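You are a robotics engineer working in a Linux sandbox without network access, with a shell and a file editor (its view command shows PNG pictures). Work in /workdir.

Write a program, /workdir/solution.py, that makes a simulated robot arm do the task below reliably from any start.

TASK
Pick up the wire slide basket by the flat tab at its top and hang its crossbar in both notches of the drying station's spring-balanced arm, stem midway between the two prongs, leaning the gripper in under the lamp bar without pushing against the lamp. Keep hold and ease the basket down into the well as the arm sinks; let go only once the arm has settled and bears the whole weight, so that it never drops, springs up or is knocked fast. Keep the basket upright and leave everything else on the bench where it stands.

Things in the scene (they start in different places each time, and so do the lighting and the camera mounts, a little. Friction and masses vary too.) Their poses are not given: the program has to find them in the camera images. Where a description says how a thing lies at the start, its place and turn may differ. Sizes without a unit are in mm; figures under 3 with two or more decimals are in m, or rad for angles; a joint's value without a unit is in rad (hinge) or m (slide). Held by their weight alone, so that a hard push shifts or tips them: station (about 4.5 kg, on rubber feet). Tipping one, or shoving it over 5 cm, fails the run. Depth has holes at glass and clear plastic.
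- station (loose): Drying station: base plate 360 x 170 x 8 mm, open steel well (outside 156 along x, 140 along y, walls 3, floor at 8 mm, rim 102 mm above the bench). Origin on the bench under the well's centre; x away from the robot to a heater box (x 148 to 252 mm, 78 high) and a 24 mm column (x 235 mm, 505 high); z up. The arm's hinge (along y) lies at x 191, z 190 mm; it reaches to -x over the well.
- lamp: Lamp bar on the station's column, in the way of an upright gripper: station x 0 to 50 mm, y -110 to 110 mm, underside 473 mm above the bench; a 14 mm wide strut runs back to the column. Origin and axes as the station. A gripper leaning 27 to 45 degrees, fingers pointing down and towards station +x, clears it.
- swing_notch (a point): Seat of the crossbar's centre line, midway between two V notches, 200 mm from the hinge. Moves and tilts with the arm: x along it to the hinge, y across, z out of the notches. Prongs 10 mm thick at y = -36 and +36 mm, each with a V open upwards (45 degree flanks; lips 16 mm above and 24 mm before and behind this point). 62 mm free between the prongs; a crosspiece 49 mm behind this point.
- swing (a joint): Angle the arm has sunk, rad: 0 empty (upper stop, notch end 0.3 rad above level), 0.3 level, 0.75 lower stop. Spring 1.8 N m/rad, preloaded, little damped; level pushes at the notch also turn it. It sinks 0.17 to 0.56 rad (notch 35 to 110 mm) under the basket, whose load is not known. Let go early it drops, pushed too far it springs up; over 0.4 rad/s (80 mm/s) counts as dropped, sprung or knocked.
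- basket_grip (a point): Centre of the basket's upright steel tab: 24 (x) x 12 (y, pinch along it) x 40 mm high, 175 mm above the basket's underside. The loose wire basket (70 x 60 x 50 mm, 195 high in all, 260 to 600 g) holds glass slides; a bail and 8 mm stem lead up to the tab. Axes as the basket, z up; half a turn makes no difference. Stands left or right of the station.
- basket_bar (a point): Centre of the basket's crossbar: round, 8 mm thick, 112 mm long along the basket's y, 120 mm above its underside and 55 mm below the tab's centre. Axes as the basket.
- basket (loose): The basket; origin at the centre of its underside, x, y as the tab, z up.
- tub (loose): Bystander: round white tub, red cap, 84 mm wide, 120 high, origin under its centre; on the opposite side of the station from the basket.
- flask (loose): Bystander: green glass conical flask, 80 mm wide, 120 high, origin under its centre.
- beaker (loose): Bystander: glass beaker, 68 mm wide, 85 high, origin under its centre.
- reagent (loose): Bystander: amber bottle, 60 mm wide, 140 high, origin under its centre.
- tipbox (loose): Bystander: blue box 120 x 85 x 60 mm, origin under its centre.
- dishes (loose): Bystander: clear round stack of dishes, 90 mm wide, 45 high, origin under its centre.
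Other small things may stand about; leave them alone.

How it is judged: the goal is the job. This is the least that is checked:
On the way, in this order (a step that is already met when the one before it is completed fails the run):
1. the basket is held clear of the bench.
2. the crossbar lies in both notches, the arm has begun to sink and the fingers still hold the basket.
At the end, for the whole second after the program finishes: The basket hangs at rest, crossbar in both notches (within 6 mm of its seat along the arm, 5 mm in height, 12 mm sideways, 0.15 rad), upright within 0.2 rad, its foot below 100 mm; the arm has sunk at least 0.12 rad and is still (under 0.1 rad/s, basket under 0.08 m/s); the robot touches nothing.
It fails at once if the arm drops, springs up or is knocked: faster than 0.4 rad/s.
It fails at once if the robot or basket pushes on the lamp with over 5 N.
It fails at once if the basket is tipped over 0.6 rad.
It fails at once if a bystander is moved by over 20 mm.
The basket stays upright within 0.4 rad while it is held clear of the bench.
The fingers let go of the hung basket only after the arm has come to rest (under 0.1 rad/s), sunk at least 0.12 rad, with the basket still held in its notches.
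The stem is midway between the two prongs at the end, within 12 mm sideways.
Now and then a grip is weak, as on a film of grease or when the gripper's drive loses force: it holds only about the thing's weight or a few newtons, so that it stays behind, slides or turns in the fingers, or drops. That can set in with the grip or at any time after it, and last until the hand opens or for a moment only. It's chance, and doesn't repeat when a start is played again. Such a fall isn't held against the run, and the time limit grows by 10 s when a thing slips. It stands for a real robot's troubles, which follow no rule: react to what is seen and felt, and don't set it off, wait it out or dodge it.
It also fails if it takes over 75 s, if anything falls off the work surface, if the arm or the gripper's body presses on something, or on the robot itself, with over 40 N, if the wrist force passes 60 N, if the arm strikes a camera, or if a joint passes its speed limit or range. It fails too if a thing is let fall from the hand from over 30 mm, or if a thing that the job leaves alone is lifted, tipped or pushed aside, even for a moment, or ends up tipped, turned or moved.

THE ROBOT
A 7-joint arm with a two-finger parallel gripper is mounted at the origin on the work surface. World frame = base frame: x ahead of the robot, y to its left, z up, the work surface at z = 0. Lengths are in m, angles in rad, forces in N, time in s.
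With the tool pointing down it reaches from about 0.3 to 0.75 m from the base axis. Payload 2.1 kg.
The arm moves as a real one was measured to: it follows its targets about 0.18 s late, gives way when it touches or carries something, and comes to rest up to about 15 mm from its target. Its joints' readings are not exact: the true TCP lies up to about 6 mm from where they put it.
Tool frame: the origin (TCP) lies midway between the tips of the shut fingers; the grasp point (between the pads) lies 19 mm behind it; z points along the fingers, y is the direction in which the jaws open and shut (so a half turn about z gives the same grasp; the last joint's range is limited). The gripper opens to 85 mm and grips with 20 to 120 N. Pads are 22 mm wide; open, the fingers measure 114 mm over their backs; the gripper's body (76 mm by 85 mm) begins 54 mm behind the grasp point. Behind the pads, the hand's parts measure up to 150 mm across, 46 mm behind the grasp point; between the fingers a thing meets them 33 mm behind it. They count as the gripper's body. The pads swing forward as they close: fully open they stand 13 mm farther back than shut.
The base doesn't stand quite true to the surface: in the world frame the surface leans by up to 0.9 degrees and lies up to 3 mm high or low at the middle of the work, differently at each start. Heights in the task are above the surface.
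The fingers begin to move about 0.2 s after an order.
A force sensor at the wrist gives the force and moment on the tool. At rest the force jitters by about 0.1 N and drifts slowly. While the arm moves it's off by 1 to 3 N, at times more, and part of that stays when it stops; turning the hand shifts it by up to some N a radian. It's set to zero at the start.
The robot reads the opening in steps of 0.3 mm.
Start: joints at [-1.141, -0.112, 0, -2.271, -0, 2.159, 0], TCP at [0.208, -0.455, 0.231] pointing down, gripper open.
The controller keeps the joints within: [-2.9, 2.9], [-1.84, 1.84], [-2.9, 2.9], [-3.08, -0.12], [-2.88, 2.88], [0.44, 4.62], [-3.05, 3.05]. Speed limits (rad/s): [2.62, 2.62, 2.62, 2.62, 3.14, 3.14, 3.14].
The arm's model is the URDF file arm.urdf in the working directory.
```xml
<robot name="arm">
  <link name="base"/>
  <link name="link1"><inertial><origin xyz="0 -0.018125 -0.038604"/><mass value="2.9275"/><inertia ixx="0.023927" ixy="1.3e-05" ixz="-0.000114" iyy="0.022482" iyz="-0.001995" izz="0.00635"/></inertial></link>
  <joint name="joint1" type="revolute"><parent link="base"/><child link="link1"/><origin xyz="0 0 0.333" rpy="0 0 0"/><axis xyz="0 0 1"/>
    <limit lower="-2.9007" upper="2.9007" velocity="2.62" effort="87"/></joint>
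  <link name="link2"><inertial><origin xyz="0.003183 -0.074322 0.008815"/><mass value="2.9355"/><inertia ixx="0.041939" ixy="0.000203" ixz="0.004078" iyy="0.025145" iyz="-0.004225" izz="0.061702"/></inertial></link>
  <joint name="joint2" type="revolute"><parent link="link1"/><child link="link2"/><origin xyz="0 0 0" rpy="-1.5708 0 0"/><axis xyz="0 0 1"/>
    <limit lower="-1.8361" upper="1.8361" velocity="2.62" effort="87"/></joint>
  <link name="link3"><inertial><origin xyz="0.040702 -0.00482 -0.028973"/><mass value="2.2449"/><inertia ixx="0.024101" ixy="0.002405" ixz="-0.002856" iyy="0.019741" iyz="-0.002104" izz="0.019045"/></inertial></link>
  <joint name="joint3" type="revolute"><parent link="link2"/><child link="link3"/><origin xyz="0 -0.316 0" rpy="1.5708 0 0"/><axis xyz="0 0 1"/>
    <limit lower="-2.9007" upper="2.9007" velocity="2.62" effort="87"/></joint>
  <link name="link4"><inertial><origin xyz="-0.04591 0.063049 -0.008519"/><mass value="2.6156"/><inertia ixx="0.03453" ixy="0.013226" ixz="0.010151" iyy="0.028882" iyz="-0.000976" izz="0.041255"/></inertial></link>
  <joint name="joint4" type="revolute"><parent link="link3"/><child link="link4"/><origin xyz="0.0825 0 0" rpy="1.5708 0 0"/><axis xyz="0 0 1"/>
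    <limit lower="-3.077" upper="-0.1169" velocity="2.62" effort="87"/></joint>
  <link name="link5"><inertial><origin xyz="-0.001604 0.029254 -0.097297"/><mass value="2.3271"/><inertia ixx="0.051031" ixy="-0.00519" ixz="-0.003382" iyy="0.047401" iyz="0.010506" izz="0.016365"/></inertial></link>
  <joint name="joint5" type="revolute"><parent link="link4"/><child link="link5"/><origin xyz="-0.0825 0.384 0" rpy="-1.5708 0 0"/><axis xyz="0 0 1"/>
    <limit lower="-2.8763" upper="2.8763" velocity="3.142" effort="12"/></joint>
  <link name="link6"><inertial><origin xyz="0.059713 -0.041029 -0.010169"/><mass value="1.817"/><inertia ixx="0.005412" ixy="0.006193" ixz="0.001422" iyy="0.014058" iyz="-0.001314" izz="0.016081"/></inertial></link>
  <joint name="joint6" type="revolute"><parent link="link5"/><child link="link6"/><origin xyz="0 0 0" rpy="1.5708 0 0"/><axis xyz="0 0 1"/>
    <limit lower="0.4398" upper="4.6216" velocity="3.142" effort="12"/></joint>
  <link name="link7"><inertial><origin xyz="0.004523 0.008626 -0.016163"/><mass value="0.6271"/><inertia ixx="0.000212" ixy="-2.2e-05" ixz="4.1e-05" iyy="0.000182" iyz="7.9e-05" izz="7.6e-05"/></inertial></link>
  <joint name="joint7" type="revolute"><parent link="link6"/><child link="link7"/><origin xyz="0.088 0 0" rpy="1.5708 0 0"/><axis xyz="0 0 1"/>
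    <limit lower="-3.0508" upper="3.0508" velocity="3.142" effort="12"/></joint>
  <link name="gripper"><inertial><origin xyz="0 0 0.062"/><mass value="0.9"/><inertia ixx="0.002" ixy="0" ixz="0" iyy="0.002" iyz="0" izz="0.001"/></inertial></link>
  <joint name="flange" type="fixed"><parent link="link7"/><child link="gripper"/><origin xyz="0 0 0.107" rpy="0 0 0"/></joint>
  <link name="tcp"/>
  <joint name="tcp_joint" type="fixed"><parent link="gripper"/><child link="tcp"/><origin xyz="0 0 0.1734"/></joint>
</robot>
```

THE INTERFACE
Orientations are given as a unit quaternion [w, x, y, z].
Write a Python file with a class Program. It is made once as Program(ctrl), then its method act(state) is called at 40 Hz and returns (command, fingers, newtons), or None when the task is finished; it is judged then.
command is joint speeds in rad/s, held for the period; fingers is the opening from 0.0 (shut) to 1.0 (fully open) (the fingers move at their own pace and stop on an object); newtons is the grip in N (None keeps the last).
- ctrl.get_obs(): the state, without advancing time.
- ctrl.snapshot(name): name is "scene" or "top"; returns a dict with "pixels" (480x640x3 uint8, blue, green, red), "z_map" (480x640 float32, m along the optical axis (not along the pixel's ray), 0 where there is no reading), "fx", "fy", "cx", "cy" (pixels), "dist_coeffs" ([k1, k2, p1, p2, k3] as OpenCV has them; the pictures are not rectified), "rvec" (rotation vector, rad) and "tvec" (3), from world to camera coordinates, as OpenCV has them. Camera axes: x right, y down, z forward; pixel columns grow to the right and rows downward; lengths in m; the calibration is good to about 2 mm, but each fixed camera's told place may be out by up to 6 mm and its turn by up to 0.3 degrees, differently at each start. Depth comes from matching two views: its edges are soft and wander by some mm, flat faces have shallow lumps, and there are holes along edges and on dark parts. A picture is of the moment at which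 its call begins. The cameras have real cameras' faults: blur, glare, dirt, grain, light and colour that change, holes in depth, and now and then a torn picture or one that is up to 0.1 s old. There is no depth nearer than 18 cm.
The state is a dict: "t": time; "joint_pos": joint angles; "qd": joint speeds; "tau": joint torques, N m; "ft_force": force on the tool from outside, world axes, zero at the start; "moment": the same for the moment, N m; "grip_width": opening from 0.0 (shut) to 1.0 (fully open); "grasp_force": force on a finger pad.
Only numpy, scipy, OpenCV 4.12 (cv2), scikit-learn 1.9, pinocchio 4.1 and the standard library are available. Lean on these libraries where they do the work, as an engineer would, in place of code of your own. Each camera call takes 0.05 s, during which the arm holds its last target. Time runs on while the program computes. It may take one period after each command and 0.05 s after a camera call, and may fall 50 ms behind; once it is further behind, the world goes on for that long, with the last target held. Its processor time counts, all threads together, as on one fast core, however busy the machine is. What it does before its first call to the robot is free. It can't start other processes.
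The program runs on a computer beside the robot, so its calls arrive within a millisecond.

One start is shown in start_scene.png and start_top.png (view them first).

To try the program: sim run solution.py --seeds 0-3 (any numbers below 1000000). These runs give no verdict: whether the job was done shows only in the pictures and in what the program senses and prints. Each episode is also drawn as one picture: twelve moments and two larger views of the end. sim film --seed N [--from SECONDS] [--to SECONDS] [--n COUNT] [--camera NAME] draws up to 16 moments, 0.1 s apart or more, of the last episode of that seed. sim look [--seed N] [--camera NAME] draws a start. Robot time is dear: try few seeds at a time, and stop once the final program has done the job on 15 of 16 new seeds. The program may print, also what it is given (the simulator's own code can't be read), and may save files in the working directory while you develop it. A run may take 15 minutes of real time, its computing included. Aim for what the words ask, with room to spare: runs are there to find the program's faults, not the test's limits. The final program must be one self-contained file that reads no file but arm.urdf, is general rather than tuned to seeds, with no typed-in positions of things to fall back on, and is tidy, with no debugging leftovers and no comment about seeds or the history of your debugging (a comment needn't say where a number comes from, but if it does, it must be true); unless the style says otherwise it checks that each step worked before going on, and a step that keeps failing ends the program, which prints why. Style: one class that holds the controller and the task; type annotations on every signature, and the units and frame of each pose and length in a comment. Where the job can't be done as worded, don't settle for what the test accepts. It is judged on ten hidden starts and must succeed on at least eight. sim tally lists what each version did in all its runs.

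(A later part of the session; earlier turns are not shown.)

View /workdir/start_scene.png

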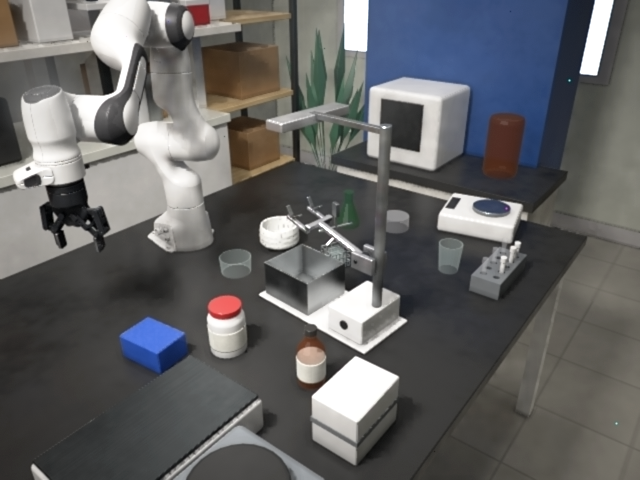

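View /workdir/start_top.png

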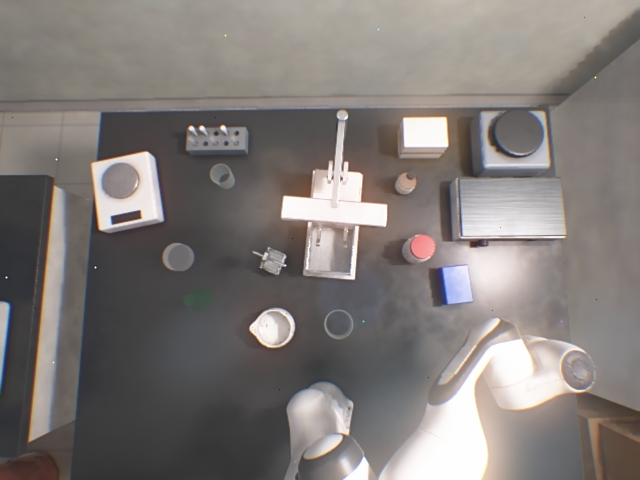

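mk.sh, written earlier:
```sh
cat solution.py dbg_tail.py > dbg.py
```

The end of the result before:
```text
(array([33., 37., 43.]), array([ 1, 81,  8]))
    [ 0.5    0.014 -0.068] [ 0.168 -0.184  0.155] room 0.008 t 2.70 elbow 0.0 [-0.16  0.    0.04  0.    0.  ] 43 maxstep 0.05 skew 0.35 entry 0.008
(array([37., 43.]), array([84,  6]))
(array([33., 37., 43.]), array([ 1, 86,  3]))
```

```bash
cd /workdir && cat solution.py
```

```bash
cd /workdir && cat mk.sh; sim tally | tail -30
```

```text
"""Hang a wire slide basket on the spring-balanced arm of a drying station.

Units are m, rad, N and s. Frames:
  world    the robot's base frame.
  station  origin on the bench under the well's centre, x towards the column, z square to the bench.
  basket   origin at the centre of its underside, y along the crossbar, z up.
A hand pose is [x, y, z, yaw, lean]: the grasp point in the station frame, the heading towards
which the fingers lean, and their angle from the vertical.
A basket pose is [x, y, z, yaw, pitch]: the crossbar's centre in the station frame, the turn about
z, and the tilt about the crossbar.
"""
from collections import deque
from itertools import product
from typing import Any, Callable, Generator, Iterator, Optional

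import cv2
import numpy as np
import pinocchio as pin
from scipy.ndimage import convolve1d
from scipy.optimize import least_squares
from scipy.spatial import cKDTree

Array = np.ndarray
View = tuple[Array, Array]            # a camera's points (n x 3) and its centre, m, in one frame
Step = Generator[None, None, Any]     # yields once for each control period

DT = 0.025                            # s
UP = np.array([0.0, 0.0, 1.0])
CAMERAS = ("top", "scene")
POSE_SCALE = np.array([1, 1, 1, 0.2, 0.2])   # m of travel counted for a unit of each entry of a hand pose

# Robot.
GRASP_BACK = 0.019                    # m, from the TCP back to the grasp point
SENSOR_BACK = 0.255                   # m, from the grasp point back to where moments are taken
FULL_OPENING = 0.085                  # m
JOINT_STIFFNESS = np.diag([40.0, 28.0, 45.0, 22.0, 34.0, 25.0, 10.0])   # N m/rad
FLANGE_STIFFNESS = np.diag([400.0] * 3 + [14.0] * 3)                    # N/m, N m/rad
JOINT_FRICTION = np.array([0.5, 0.8, 0.4, 0.6, 0.6, 0.4, 0.35])         # N m, the part fed forward
LAG = 7                               # periods by which the arm trails its target
WRIST_BALLS = {                       # joint: balls (x, y, z, radius), m in its frame, round its link
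    5: np.array([(0, 0.04, 0, 0.06), (0, 0.08, 0, 0.06), (0, 0.085, -0.06, 0.045),
                 (0, 0.07, -0.12, 0.045), (0, 0.04, -0.18, 0.06), (0, 0, -0.24, 0.07)]),
    6: np.array([(0, 0, 0, 0.06), (0.085, 0.035, 0, 0.058), (0.085, -0.015, 0, 0.056)]),
    7: np.array([(0, 0, 0.075, 0.052), (0.045, 0.045, 0.083, 0.04), (0, 0, 0.14, 0.05),
                 (0, 0, 0.19, 0.05), (0, 0.045, 0.205, 0.04), (0, -0.045, 0.205, 0.04)])}

# Station, m in the station frame.
HINGE = np.array([0.191, 0.0, 0.190])
ARM_LENGTH = 0.200
ARM_LEVEL = 0.3                       # rad of sink at which the arm is level
NOTCH_RATE = 1.8 / ARM_LENGTH ** 2    # N/m, the spring as felt at the notches
LAMP_TOP = 0.497
WELL_FLOOR = 0.008
TALL_PARTS = np.array([               # boxes (low corner, high corner): lamp, strut, column, raised arm
    [(0.0, -0.110, 0.473), (0.050, 0.110, LAMP_TOP)], [(0.0, -0.007, 0.473), (0.247, 0.007, 0.505)],
    [(0.223, -0.012, 0.0), (0.247, 0.012, 0.505)], [(-0.022, -0.045, 0.165), (0.247, 0.045, 0.272)]])

# Basket, m in the basket frame.
BAR_HEIGHT = 0.120
TAB_ABOVE_BAR = 0.055
TAB_THICKNESS = 0.012

# Task.
LEANS = np.radians([37.0, 43.0, 33.0])   # usual; keeps the wrist lower; folds the elbow less
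ELBOWS = (0.0, 0.7, -0.7, 1.2, -1.2)  # rad, angles of joint 3 to try
LEAST_ROOM = 0.003                    # m between wrist and station under which no route is taken
AMPLE_ROOM = 0.025                    # m at which no better route is sought
GRIP = 70.0                           # N
OPENING = 0.060                       # m, between the pads when they pass the tab
FRONT = -0.055                        # m, station x of the lane in front of the prongs
OVER_LIPS = 0.0315                    # m, crossbar over its seat: it clears the lips, the bail the prongs
ENTRY = ((-0.048, OVER_LIPS), (-0.017, OVER_LIPS), (-0.008, 0.027), (0.0, 0.016))   # m, x and z from the seat
CARRY = 0.352                         # m, height of the grasp point over the things on the bench
SEEN, CLEARLY_SEEN = 12.0, 45.0       # scores of a standing basket's match with the depth maps
TRIES = 4


class Program:
    """Finds the station and the basket, hangs the basket and hands its weight to the arm."""

    def __init__(self, ctrl: Any) -> None:
        self.ctrl = ctrl
        self.model = pin.buildModelFromUrdf("arm.urdf")
        self.data = self.model.createData()
        self.tcp = self.model.getFrameId("tcp")
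        self.flange = self.model.getFrameId("gripper")
        self.state: dict[str, Any] = {}

        self.station = pin.SE3.Identity()             # station frame in the world, m
        self.to_station: dict[str, pin.SE3] = {}      # each camera's frame in the station frame, m
        self.lens: dict[str, Array] = {}              # each camera's matrix, pixels
        self.clouds: dict[str, Array] = {}            # latest point of each rectified pixel, m, camera frame

        self.pose = np.zeros(5)                       # wanted hand pose, set once the station is found
        self.lean = LEANS[0]                          # rad, of the hand from the grasp on
        self.pace = 1.0                               # share of the full speed on long moves
        self.elbow = 0.0                              # rad, angle that joint 3 is drawn to
        self.opening = FULL_OPENING                   # m, wanted
        self.payload = 0.0                            # N, weight to brace the joints for
        self.braced = 0.0                             # N, the payload as eased in so far
        self.frozen = False                           # whether the robot's target is held as it is
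        self.q_wanted: deque[Array] = deque(maxlen=LAG + 1)   # rad, newest last
        self.q_sent = np.zeros(7)                     # rad, the robot's own target
        self.q_trim = np.zeros(7)                     # rad, integral of the joint error
        self.behind = np.zeros(6)                     # m and rad, station axes: the hand's tracking error
        self.travel_sign = np.zeros(7)                # -1 to 1, each joint's latest direction

        self.hand_moment = 0.0                        # N m, of the empty hand's weight if it were held level
        self.empty_force = 0.0                        # N, upward force read with the hand empty
        self.weight = 0.0                             # N, of the basket
        self.readings: deque[Array] = deque(maxlen=40)        # force N, moment N m; world axes
        self.task = self.run()

    def act(self, state: dict[str, Any]) -> Optional[tuple[Array, float, float]]:
        self.state = state
        if not self.q_wanted:
            self.q_sent = np.array(state["joint_pos"])
            self.q_wanted.extend([self.q_sent] * (LAG + 1))
        self.readings.append(np.r_[state["ft_force"],
                                   state["moment"] - self.hand_moment * self.moment_per_length()])
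        try:
            next(self.task)
        except StopIteration:
            return None
        except RuntimeError as reason:
            print(f"Stopped: {reason}")
            return None
        return self.track(), self.opening / FULL_OPENING, GRIP

    # ------------------------------------------------------------------ the task

    def run(self) -> Step:
        """The whole job. Raises RuntimeError with the reason if it has to be given up."""
        basket = self.survey()
        for _ in range(TRIES):
            if basket is None:
                raise RuntimeError("the basket is no longer seen upright; it may have fallen over")
            approach, carry = self.plan(basket)
            trouble = yield from self.grasp(approach)
            if trouble is None and not self.is_hung(basket):
                trouble = yield from self.hang(carry)
            if trouble is None:
                trouble = yield from self.let_go()
            else:
                yield from self.retreat(approach)
            if trouble is None:
                print("The basket hangs on the arm.")
                return
            print(f"At {self.state['t']:.1f} s: {trouble}")
            basket = yield from self.find_again()
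        raise RuntimeError(f"the basket is not hung after {TRIES} tries")

    def survey(self) -> Array:
        """Place the station and return the basket's pose, taking fresh pictures if either fails."""
        reason = ""
        for _ in range(TRIES):
            try:
                basket = self.find_basket(self.find_station())
            except RuntimeError as error:
                reason = str(error)
                continue
            if basket is not None:
                return basket
            reason = "no upright basket is seen"
        raise RuntimeError(reason)

    def plan(self, basket: Array) -> tuple[list[Array], list[Array]]:
        """Choose the lean, the elbow's place and the routes of hand poses to the tab of a basket
        pose and on to the lane: the plainest that leave the wrist room, or else the roomiest.

        As a last resort the tab is pinched askew, and the closing fingers turn the basket.
        """
        if self.over_well(basket):
            return self.well_routes(basket)
        side = np.sign(basket[1])
        slides = [length * np.array([-np.cos(angle), side * np.sin(angle)])
                  for length in (0.06, 0.11, 0.16) for angle in (0.7, 0.0, 1.4)]
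        slides = [None] + [slide for slide in slides if self.is_bare(basket, slide)]
        best_room, best = LEAST_ROOM, None
        for skew, slide, swing, lean, elbow in product((0.0, 0.35), slides, (None, 0.5), LEANS, ELBOWS):
            if (skew and best_room > 0.012) or (lean == LEANS[-1] and slide is not None):
                continue
            self.lean, self.elbow = lean, elbow
            approach, carry = self.bench_routes(basket - [0, 0, 0, side * skew, 0], slide, swing)
            lowest = np.r_[self.seat(0.56) + TAB_ABOVE_BAR * UP, 0.0, lean]
            room = self.room_along(approach + carry[1:] + self.entry(-TAB_ABOVE_BAR * UP) + [lowest], best_room)
            if room > best_room:
                best_room, best = room, (lean, elbow, approach, carry)
            if room > AMPLE_ROOM:
                break
        if best is None:
            raise RuntimeError("no way to the basket is clear of the station and within the arm's reach")
        self.lean, self.elbow, approach, carry = best
        self.pace = 1.0 if best_room > AMPLE_ROOM else 0.7
        return approach, carry

    def lane(self, y: Optional[float] = None) -> Array:
        """The hand pose from which the crossbar enters the notches, or one for passing at `y` m."""
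        if y is None:
            return np.r_[FRONT, 0.0, self.seat(0.0)[2] + OVER_LIPS + TAB_ABOVE_BAR, 0.0, self.lean]
        return np.r_[FRONT - 0.01, y, CARRY, 0.0, self.lean]

    def entry(self, offset: Array) -> list[Array]:
        """Hand poses that take the crossbar over the lips to just above its seat.

        offset: m, station frame, from the grasp point to the crossbar's centre.
        """
        return [np.r_[self.seat(0.0) + [x, 0.0, z] - offset, 0.0, self.lean] for x, z in ENTRY]

    def bench_routes(self, basket: Array, slide: Optional[Array],
                     swing: Optional[float]) -> tuple[list[Array], list[Array]]:
        """Hand poses to the tab of a basket pose on the bench, and from the tab to the lane.

        slide: m along station x and y, to go just off the bench before rising; None to rise at once.
        swing: rad by which the hand should then stand outwards, away from the lamp; None not to turn.
        """
        side = np.sign(basket[1])
        # Of the two headings that pinch the tab, take the one that keeps the hand off the station.
        yaw = (basket[3] + np.pi / 2 + 0.4 * side) % np.pi - np.pi / 2 - 0.4 * side
        heading = yaw if swing is None else -side * max(swing, -side * yaw)
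        grip = np.r_[basket[:3] + TAB_ABOVE_BAR * UP, yaw, self.lean]
        if slide is None:
            ready = raised = grip + [0, 0, 0.06, 0, 0]
            clear = np.r_[grip[:2], grip[2] + 0.115, heading, self.lean]
            before = np.zeros(5)
        else:
            raised = grip + [0, 0, 0.025, 0, 0]
            clear = np.r_[grip[:2] + slide, grip[2] + 0.04, heading, self.lean]
            before = -0.06 * np.array([np.cos(yaw), np.sin(yaw), 0, 0, 0])
            ready = raised + before
        top = np.r_[clear[:2], CARRY, clear[3:]]
        beside = self.lane(side * max(0.85 * abs(top[1]), 0.15 * (top[0] > FRONT)))
        lead = [self.lane(np.sign(self.pose[1]) * 0.2)] if self.pose[1] * side < -0.2 else []
        lead += [beside, top + before] if self.pose[1] * side < 0.09 else []
        return lead + [clear + before, ready, grip], [grip, raised, clear, top, beside, self.lane()]

    def well_routes(self, basket: Array) -> tuple[list[Array], list[Array]]:
        """The same routes for a basket that has fallen into the well or onto the notches."""
        yaw = (basket[3] + np.pi / 2) % np.pi - np.pi / 2
        if not self.is_hung(basket):
            if basket[0] > 0.015 or abs(yaw) > 0.7:
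                raise RuntimeError("the basket stands in the well, out of reach under the arm")
            self.lean = LEANS[1]
        grip = np.r_[basket[:3] + TAB_ABOVE_BAR * UP, yaw, self.lean]
        # Up along the well's near wall, where the hand and the crossbar pass in front of the prongs.
        way_out = [np.r_[x, 0.0, grip[2] + rise, 0.0, self.lean]
                   for x, rise in ((-0.033, 0.02), (-0.033, 0.104), (FRONT, 0.104))]
        lead = [self.lane(np.sign(self.pose[1]) * 0.2)] if abs(self.pose[1]) > 0.1 else []
        self.pace = 0.35
        return (lead + [self.lane(0.0), self.backed(grip, 0.1), self.backed(grip, 0.05), grip],
                [grip, *way_out, self.lane()])

    def grasp(self, approach: list[Array]) -> Step:
        """Follow hand poses to the tab and pinch it. Returns what went wrong, or None."""
        self.opening = OPENING
        yield from self.move(approach[:-1], 0.25 * max(self.pace, 0.7))
        yield from self.wait(0.3)
        if not (yield from self.move(approach[-1:], 0.07, self.bump_watch(5.0))):
            return "the hand met something on its way to the tab"
        yield from self.settle()
        arm = self.moment_per_length()
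        self.hand_moment += self.sensed(0.3)[3:] @ arm / (arm @ arm)
        self.empty_force = self.sensed(0.3)[2]
        yield from self.close_on_tab()
        if self.is_pinching() and not self.is_firm():
            self.opening = 0.035
            yield from self.wait(0.6)
            yield from self.close_on_tab()
        return None if self.is_firm() else "the fingers did not close firmly on the tab"

    def close_on_tab(self) -> Step:
        """Close slowly; if one pad meets the tab early, centre the hand rather than shove the basket."""
        centred = False
        while self.opening > 0.0 and self.state["grasp_force"] < 5.0:
< truncated lines 275-718 >
...aps` (m); each `step` moves points about 1 mm."""
        def slopes(x: Array) -> Array:
            return np.column_stack([gaps(x + d) - gaps(x - d) for d in np.diag(step / 2)]) / step
        return least_squares(gaps, np.zeros(len(step)), slopes, loss="cauchy", f_scale=0.0025,
                             x_scale=step * 3, xtol=1e-3, ftol=1e-5, max_nfev=25).x

    def find_station(self) -> list[View]:
        """Place the station in the world and each camera in the station frame; return their views.

        Each camera is placed by its own sight of the bench and the station, so the error in its
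        told pose drops out of all that is later measured from the station.
        """
        views, frames, guess = [], [], None
        for name in CAMERAS:
            points, told = self.depth_points(name)
            bench = self.find_bench(self.view(points, told)[0])
            level = self.view(points, bench.inverse() * told)
            guess = self.find_lamp(level[0]) if guess is None else guess
            frames.append(bench * self.fit_station(level, guess))
            self.to_station[name] = frames[-1].inverse() * told
            views.append(self.view(points, self.to_station[name]))
        self.station = pin.SE3.Interpolate(frames[0], frames[1], 0.4)
        # The base stands truer to the bench than the cameras' told heights do.
        middle = self.station.actInv(np.array([0.5, 0.0, 0.0]))[2]
        self.station.translation = self.station.translation + 0.8 * middle * UP
        hand = self.station.inverse() * self.hand_frame()
        self.pose = np.r_[hand.translation, np.arctan2(hand.rotation[1, 0], hand.rotation[0, 0]), 0.0]
        return views

    def basket_parts(self) -> dict[str, Array]:
        """Points on the basket, m, in its axes and from the crossbar's centre."""
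        gable = np.array([[0, y, 0.09 - 0.7 * abs(y)] for y in np.linspace(-0.029, 0.029, 37)])
        walls = [self.grid([x, -0.03, 0], [x, 0.03, 0.05]) for x in (-0.035, 0.035)]
        walls += [self.grid([-0.035, y, 0], [0.035, y, 0.05]) for y in (-0.03, 0.03)]
        posts = [self.grid([0, y, 0.05], [0, y, 0.07]) for y in (-0.029, 0.029)]
        parts = {"tab": self.grid([-0.010, -0.004, 0.157], [0.010, 0.004, 0.193]),
                 "bar": self.grid([0, -0.054, BAR_HEIGHT], [0, 0.054, BAR_HEIGHT]),
                 "stem": self.grid([0, 0, 0.09], [0, 0, 0.155]),
                 "body": np.vstack([gable, *walls, *posts])}
        return {name: points - BAR_HEIGHT * UP for name, points in parts.items()}

    def squash(self, eye: Array, pose: Array) -> Array:
        """A map, in basket axes, that shrinks lengths along the line of sight from `eye` (m,
        station frame): depth on thin parts is smeared along that line but true across it."""
        ray = (pose[:3] - eye) @ self.rotation(pose[3], pose[4])
        return np.eye(3) - 0.75 * np.outer(ray, ray) / (ray @ ray)

    def in_basket(self, points: Array, pose: Array) -> Array:
        """Station-frame points, m, in the axes of a basket pose and from its crossbar's centre."""
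        return (points - pose[:3]) @ self.rotation(pose[3], pose[4])

    def fit_basket(self, views: list[View], guess: Array, free: list[int]) -> Array:
        """The basket pose near `guess` that best explains the views; only entries `free` change."""
        shape = np.vstack(list(self.basket_parts().values()))
        sights = []
        for points, eye in views:
            squash = self.squash(eye, guess)
            tree = cKDTree(shape @ squash)
            near = tree.query(self.in_basket(points, guess) @ squash, distance_upper_bound=0.014)[0]
            sights.append((points[np.isfinite(near)], squash, tree))
        if sum(len(points) for points, _, _ in sights) < 30:
            return guess
        spread = np.eye(5)[free]

        def gaps(move: Array) -> Array:
            return np.concatenate([tree.query(self.in_basket(points, guess + move @ spread) @ squash)[0]
                                   for points, squash, tree in sights])
        return guess + self.minimise(gaps, np.array([0.001, 0.001, 0.001, 0.025, 0.012])[free]) @ spread

    def seen_share(self, views: list[View], pose: Array, names: tuple[str, ...]) -> float:
        """The share that is seen of the least seen of the named parts, at a basket pose."""
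        parts = self.basket_parts()
        seen = {name: np.zeros(len(parts[name]), dtype=bool) for name in names}
        for points, eye in views:
            squash = self.squash(eye, pose)
            tree = cKDTree(self.in_basket(points, pose) @ squash)
            for name in names:
                seen[name] |= tree.query(parts[name] @ squash)[0] < 0.0045
        return min(flags.mean() for flags in seen.values())

    def around(self, views: list[View], centre: Array, below: float, above: float) -> list[View]:
        """The views cut to a box round a crossbar's centre; lengths m, station frame."""
        low = np.r_[centre[:2] - 0.075, max(centre[2] - below, 0.016)]
        return [(self.within(points, low, centre + [0.075, 0.075, above]), eye) for points, eye in views]

    @staticmethod
    def over_well(pose: Array) -> bool:
        """Whether a hand or basket pose lies within the well's outline."""
        return bool((np.abs(pose[:2]) < 0.07).all())

    @staticmethod
    def is_loose(points: Array) -> Array:
        """Which points, m in the station frame, belong neither to the bench nor to the station."""
        x, y, z = np.moveaxis(points, -1, 0)
        in_well = (np.abs(x) < 0.066) & (np.abs(y) < 0.06) & (z < 0.215) & (z > 0.025)
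        return in_well | ((z > 0.014) & (z < 0.215) & ((np.abs(y) > 0.09) | (x < -0.095)))

    def find_basket(self, views: list[View], least: float = SEEN) -> Optional[Array]:
        """The pose of the basket, hung or standing with a score of at least `least`, if it is seen."""
        basket = self.find_hung_basket(views)
        return self.find_standing_basket(views, least) if basket is None else basket

    def evidence_maps(self, name: str) -> tuple[Array, Array]:
        """Depth maps, m, of the latest look: to the nearest loose thing, and of the space seen empty."""
        cloud, camera = self.clouds[name], self.to_station[name]
        depth = cloud[..., 2].astype(np.float32)
        loose = self.is_loose(cloud @ camera.rotation.T + camera.translation) & (depth > 0)
        block = np.ones((3, 3), np.uint8)
        return cv2.erode(np.where(loose, depth, np.float32(9.0)), block), cv2.erode(depth, block)

    def project(self, name: str, points: Array) -> tuple[Array, Array, Array]:
        """Column, row and depth (m) in a camera's rectified picture of points, m in the station frame."""
        camera = self.to_station[name]
        u, v, depth = np.moveaxis((points - camera.translation) @ (camera.rotation @ self.lens[name].T), -1, 0)
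        rows, columns = self.clouds[name].shape[:2]
        return (np.rint(u / depth).astype(int).clip(0, columns - 1),
                np.rint(v / depth).astype(int).clip(0, rows - 1), depth)

    def evidence(self, maps: dict[str, tuple[Array, Array]], points: Array) -> tuple[Array, Array]:
        """For points, m in the station frame: how many cameras see a loose thing there, and how
        many see right through. A hidden point counts for neither."""
        found, missed = np.zeros((2, *points.shape[:-1]))
        for name, (thing, empty) in maps.items():
            column, row, depth = self.project(name, points)
            found += np.abs(thing[row, column] - depth - 0.006) < 0.024
            missed += empty[row, column] > depth + 0.045
        return found, missed

    def is_bare(self, basket: Array, slide: Array) -> bool:
        """Whether the top camera shows bare bench where a basket pose would sweep if it slid by
        `slide` m along station x and y. Holes in the depth count as glass."""
        camera, cloud = self.to_station["top"], self.clouds["top"]
        cells = self.grid([-0.22, -0.22, 0.0], [0.22, 0.22, 0.0]) + np.r_[basket[:2], 0.0]
        along = np.clip((cells[:, :2] - basket[:2]) @ slide / (slide @ slide), 0.0, 1.0)
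        swept = np.linalg.norm(cells[:, :2] - basket[:2] - along[:, None] * slide, axis=1) < 0.058
        cells = cells[swept & (np.abs(cells[:, 1]) > 0.095)]
        # Leave out what the basket itself and the lamp hide, with the holes along their edges.
        rays = (camera.translation - cells) / camera.translation[2]
        hidden = (np.abs((cells + LAMP_TOP * rays)[:, :2] - [0.025, 0.0]) < [0.04, 0.135]).all(axis=1)
        for height, half in ((0.0, (0.048, 0.043)), (0.05, (0.048, 0.043)), (BAR_HEIGHT, (0.014, 0.068)),
                             (0.16, (0.024, 0.02)), (0.195, (0.024, 0.02))):
            hidden |= (np.abs(self.in_basket(cells + height * rays, basket)[:, :2]) < half).all(axis=1)
        column, row, depth = self.project("top", cells[~hidden])
        return np.count_nonzero(np.abs(cloud[row, column, 2] - depth) > 0.015) < 40

    def score_standing(self, maps: dict[str, tuple[Array, Array]], poses: Array) -> Array:
        """How well a standing basket at each of the poses (n x 5) agrees with the depth maps."""
        parts = self.basket_parts()
        air = np.array([(x, y, z) for x in (-0.03, 0.03) for y in (-0.025, 0.0, 0.025) for z in (-0.02, 0.02, 0.055)])
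        groups = (parts["tab"][::67], parts["bar"][::3], parts["stem"][::4], parts["body"][::97], air)
        for_found = np.repeat([0.8, 1.0, 0.8, 0.35, -1.0], [len(group) for group in groups])
        for_missed = np.repeat([-2.0, -1.5, -1.5, -0.35, 0.0], [len(group) for group in groups])
        x, y, z = np.vstack(groups).T
        cos, sin = np.cos(poses[:, 3:4]), np.sin(poses[:, 3:4])
        points = np.stack(np.broadcast_arrays(cos * x - sin * y, sin * x + cos * y, z), axis=-1) + poses[:, None, :3]
        found, missed = self.evidence(maps, points)
        return found @ for_found + missed @ for_missed

    def find_standing_basket(self, views: list[View], least: float) -> Optional[Array]:
        """The pose of a standing basket, which the lamp and the column may largely hide."""
        maps = {name: self.evidence_maps(name) for name in CAMERAS}
        places = np.mgrid[-0.33:0.3:0.006, -0.6:0.6:0.006, 0:1].reshape(3, -1).T
        reach = np.linalg.norm(self.view(places, self.station)[0], axis=1)
        places = places[(reach > 0.3) & (reach < 0.85)]
        places[:, 2] = BAR_HEIGHT + WELL_FLOOR * (np.abs(places[:, :2]) < 0.07).all(axis=1)
        # Keep the places where nothing shows the stem or tab missing and something stands close by.
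        missed = self.evidence(maps, places[:, None] + np.outer([0.0, 0.02, 0.045, 0.06, 0.07], UP))[1]
        places = places[missed.sum(axis=1) <= 1]
        loose = [(points[self.is_loose(points)], eye) for points, eye in views]
        tall = np.vstack([points[points[:, 2] > 0.085] for points, _ in loose])
        places = places[cKDTree(tall[:, :2]).query(places[:, :2], distance_upper_bound=0.06)[0] < 0.06]
        poses = np.array([(*place, yaw, 0.0) for place in places
                          for yaw in np.arange(-8, 8) * np.pi / 16]).reshape(-1, 5)
        rough = self.score_standing(maps, poses)
        nudges = np.mgrid[-0.01:0.01:11j, -0.01:0.01:11j, 0:1, -0.3:0.3:13j, 0:1].reshape(5, -1).T
        while (rough > 0.7 * least).any():
            best = poses[rough.argmax()]
            rough[np.linalg.norm(poses[:, :2] - best[:2], axis=1) < 0.04] = -np.inf
            scores = self.score_standing(maps, best + nudges)
            pose = best + np.average(nudges, axis=0, weights=np.exp((scores - scores.max()) / 1.5))
            if scores.max() < least or self.explained_share(loose, pose) < 0.7:
                continue
            if scores.max() < CLEARLY_SEEN:           # too few points to fit to: the outline is the better guide
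                return pose
            return self.fit_basket(self.around(loose, pose[:3], 0.12, 0.085), pose, [0, 1, 3])
        return None

    def explained_share(self, views: list[View], pose: Array) -> float:
        """The share of the points round the upper part of a basket pose that lie on the basket."""
        shape = np.vstack(list(self.basket_parts().values()))
        gaps = []
        for points, eye in self.around(views, pose[:3], 0.05, 0.09):
            points = points[np.linalg.norm(points[:, :2] - pose[:2], axis=1) < 0.055]
            squash = self.squash(eye, pose)
            gaps.extend(cKDTree(shape @ squash).query(self.in_basket(points, pose) @ squash)[0])
        return np.count_nonzero(np.array(gaps) < 0.009) / (len(gaps) + 1)

    def find_hung_basket(self, views: list[View]) -> Optional[Array]:
        """The pose of the basket if it hangs in the notches."""
        local = self.around(views, self.seat(0.35), 0.07, 0.13)
        poses = [np.r_[self.seat(sink), 0.0, 0.0] for sink in np.arange(0.12, 0.66, 0.02)]
        shares = np.array([self.seen_share(local, pose, ("tab", "bar", "stem")) for pose in poses])
        if shares.max() < 0.6:
            return None
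        pose = poses[int(np.median(np.flatnonzero(shares > shares.max() - 0.05)))]
        # The arm hides the crossbar's place; the tab stands clear of it.
        tab = [(points[points[:, 2] > pose[2] + 0.03], eye) for points, eye in self.around(views, pose[:3], 0.0, 0.09)]
        pose = self.fit_basket(tab, pose, [0, 1, 2])
        # A basket that stands in the well looks much the same, but leaves the prongs up above it.
        above = np.vstack([self.within(points, [0.01, -0.05, max(pose[2] + 0.04, 0.225)], [0.06, 0.05, 0.275])
                           for points, _ in views])
        return pose if self.is_hung(pose) and np.count_nonzero(np.abs(above[:, 1]) > 0.02) < 25 else None

    def is_hung(self, basket: Array) -> bool:
        """Whether a basket pose has the crossbar in the notches of the sunken arm."""
        sink = self.sink_at(basket[2])
        return 0.1 < sink < 0.6 and np.linalg.norm(basket[:3] - self.seat(sink)) < 0.012

    def find_bar_offset(self) -> Optional[Array]:
        """From the grasp point to the held crossbar's centre, m in the station frame, as seen with
        the basket in front of the prongs. None if it has slid or turned too far in the fingers."""
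        hand = self.station.actInv(self.hand_frame().translation)
        guess = np.r_[hand - TAB_ABOVE_BAR * UP, 0.0, 0.0]
        views = []
        for points, eye in self.around(self.look(), guess[:3], 0.16, 0.02):
            prongs = (points[:, 0] > -0.034) & (points[:, 2] > 0.222) & (points[:, 2] < 0.285)
            views.append((points[~prongs], eye))
        pose = self.fit_basket(views, guess, [0, 1, 2, 4])
        pose = self.fit_basket(views, pose, [0, 1, 2, 4])
        true = np.abs(pose - guess)[:3].max() < 0.021 and abs(pose[4]) < 0.1
        return pose[:3] - hand if true and self.seen_share(views, pose, ("bar",)) > 0.5 else None
```

```text
cat solution.py dbg_tail.py > dbg.py
version 1, grab.py: 6 runs, on seeds 0-5; peak wrist force 0 N, highest fall 0 mm, largest shift of a thing to be left alone 0 mm
version 2, exp1.py: 1 runs, on seeds 3; peak wrist force 6 N, highest fall 0 mm, largest shift of a thing to be left alone 0 mm
version 3, dbg.py: 3 runs, on seeds 1,3,5; peak wrist force 7 N, highest fall 0 mm, largest shift of a thing to be left alone 0 mm
version 4, dbg.py: 4 runs, on seeds 0-2,4; peak wrist force 6 N, highest fall 0 mm, largest shift of a thing to be left alone 0 mm
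version 5, dbg.py: 6 runs, on seeds 6-11; peak wrist force 9 N, highest fall 0 mm, largest shift of a thing to be left alone 0 mm
version 6, survey.py: 24 runs, on seeds 12-35; peak wrist force 0 N, highest fall 0 mm, largest shift of a thing to be left alone 0 mm
version 7, grab.py: 6 runs, on seeds 14,18,26,32,34-35; peak wrist force 0 N, highest fall 0 mm, largest shift of a thing to be left alone 0 mm
version 8, dbg.py: 6 runs, on seeds 11,20,28,32,34-35; peak wrist force 2 N, highest fall 0 mm, largest shift of a thing to be left alone 0 mm
version 9, dbg.py: 6 runs, on seeds 11,20,28,32,34-35; peak wrist force 6 N, highest fall 0 mm, largest shift of a thing to be left alone 0 mm
version 10, inj.py: 4 runs, on seeds 0,2,4,7; peak wrist force 6 N, highest fall 122 mm, largest shift of a thing to be left alone 0 mm
version 11, inj.py: 1 runs, on seeds 2; peak wrist force 6 N, highest fall 48 mm, largest shift of a thing to be left alone 0 mm
The program as it stands hasn't run.
```

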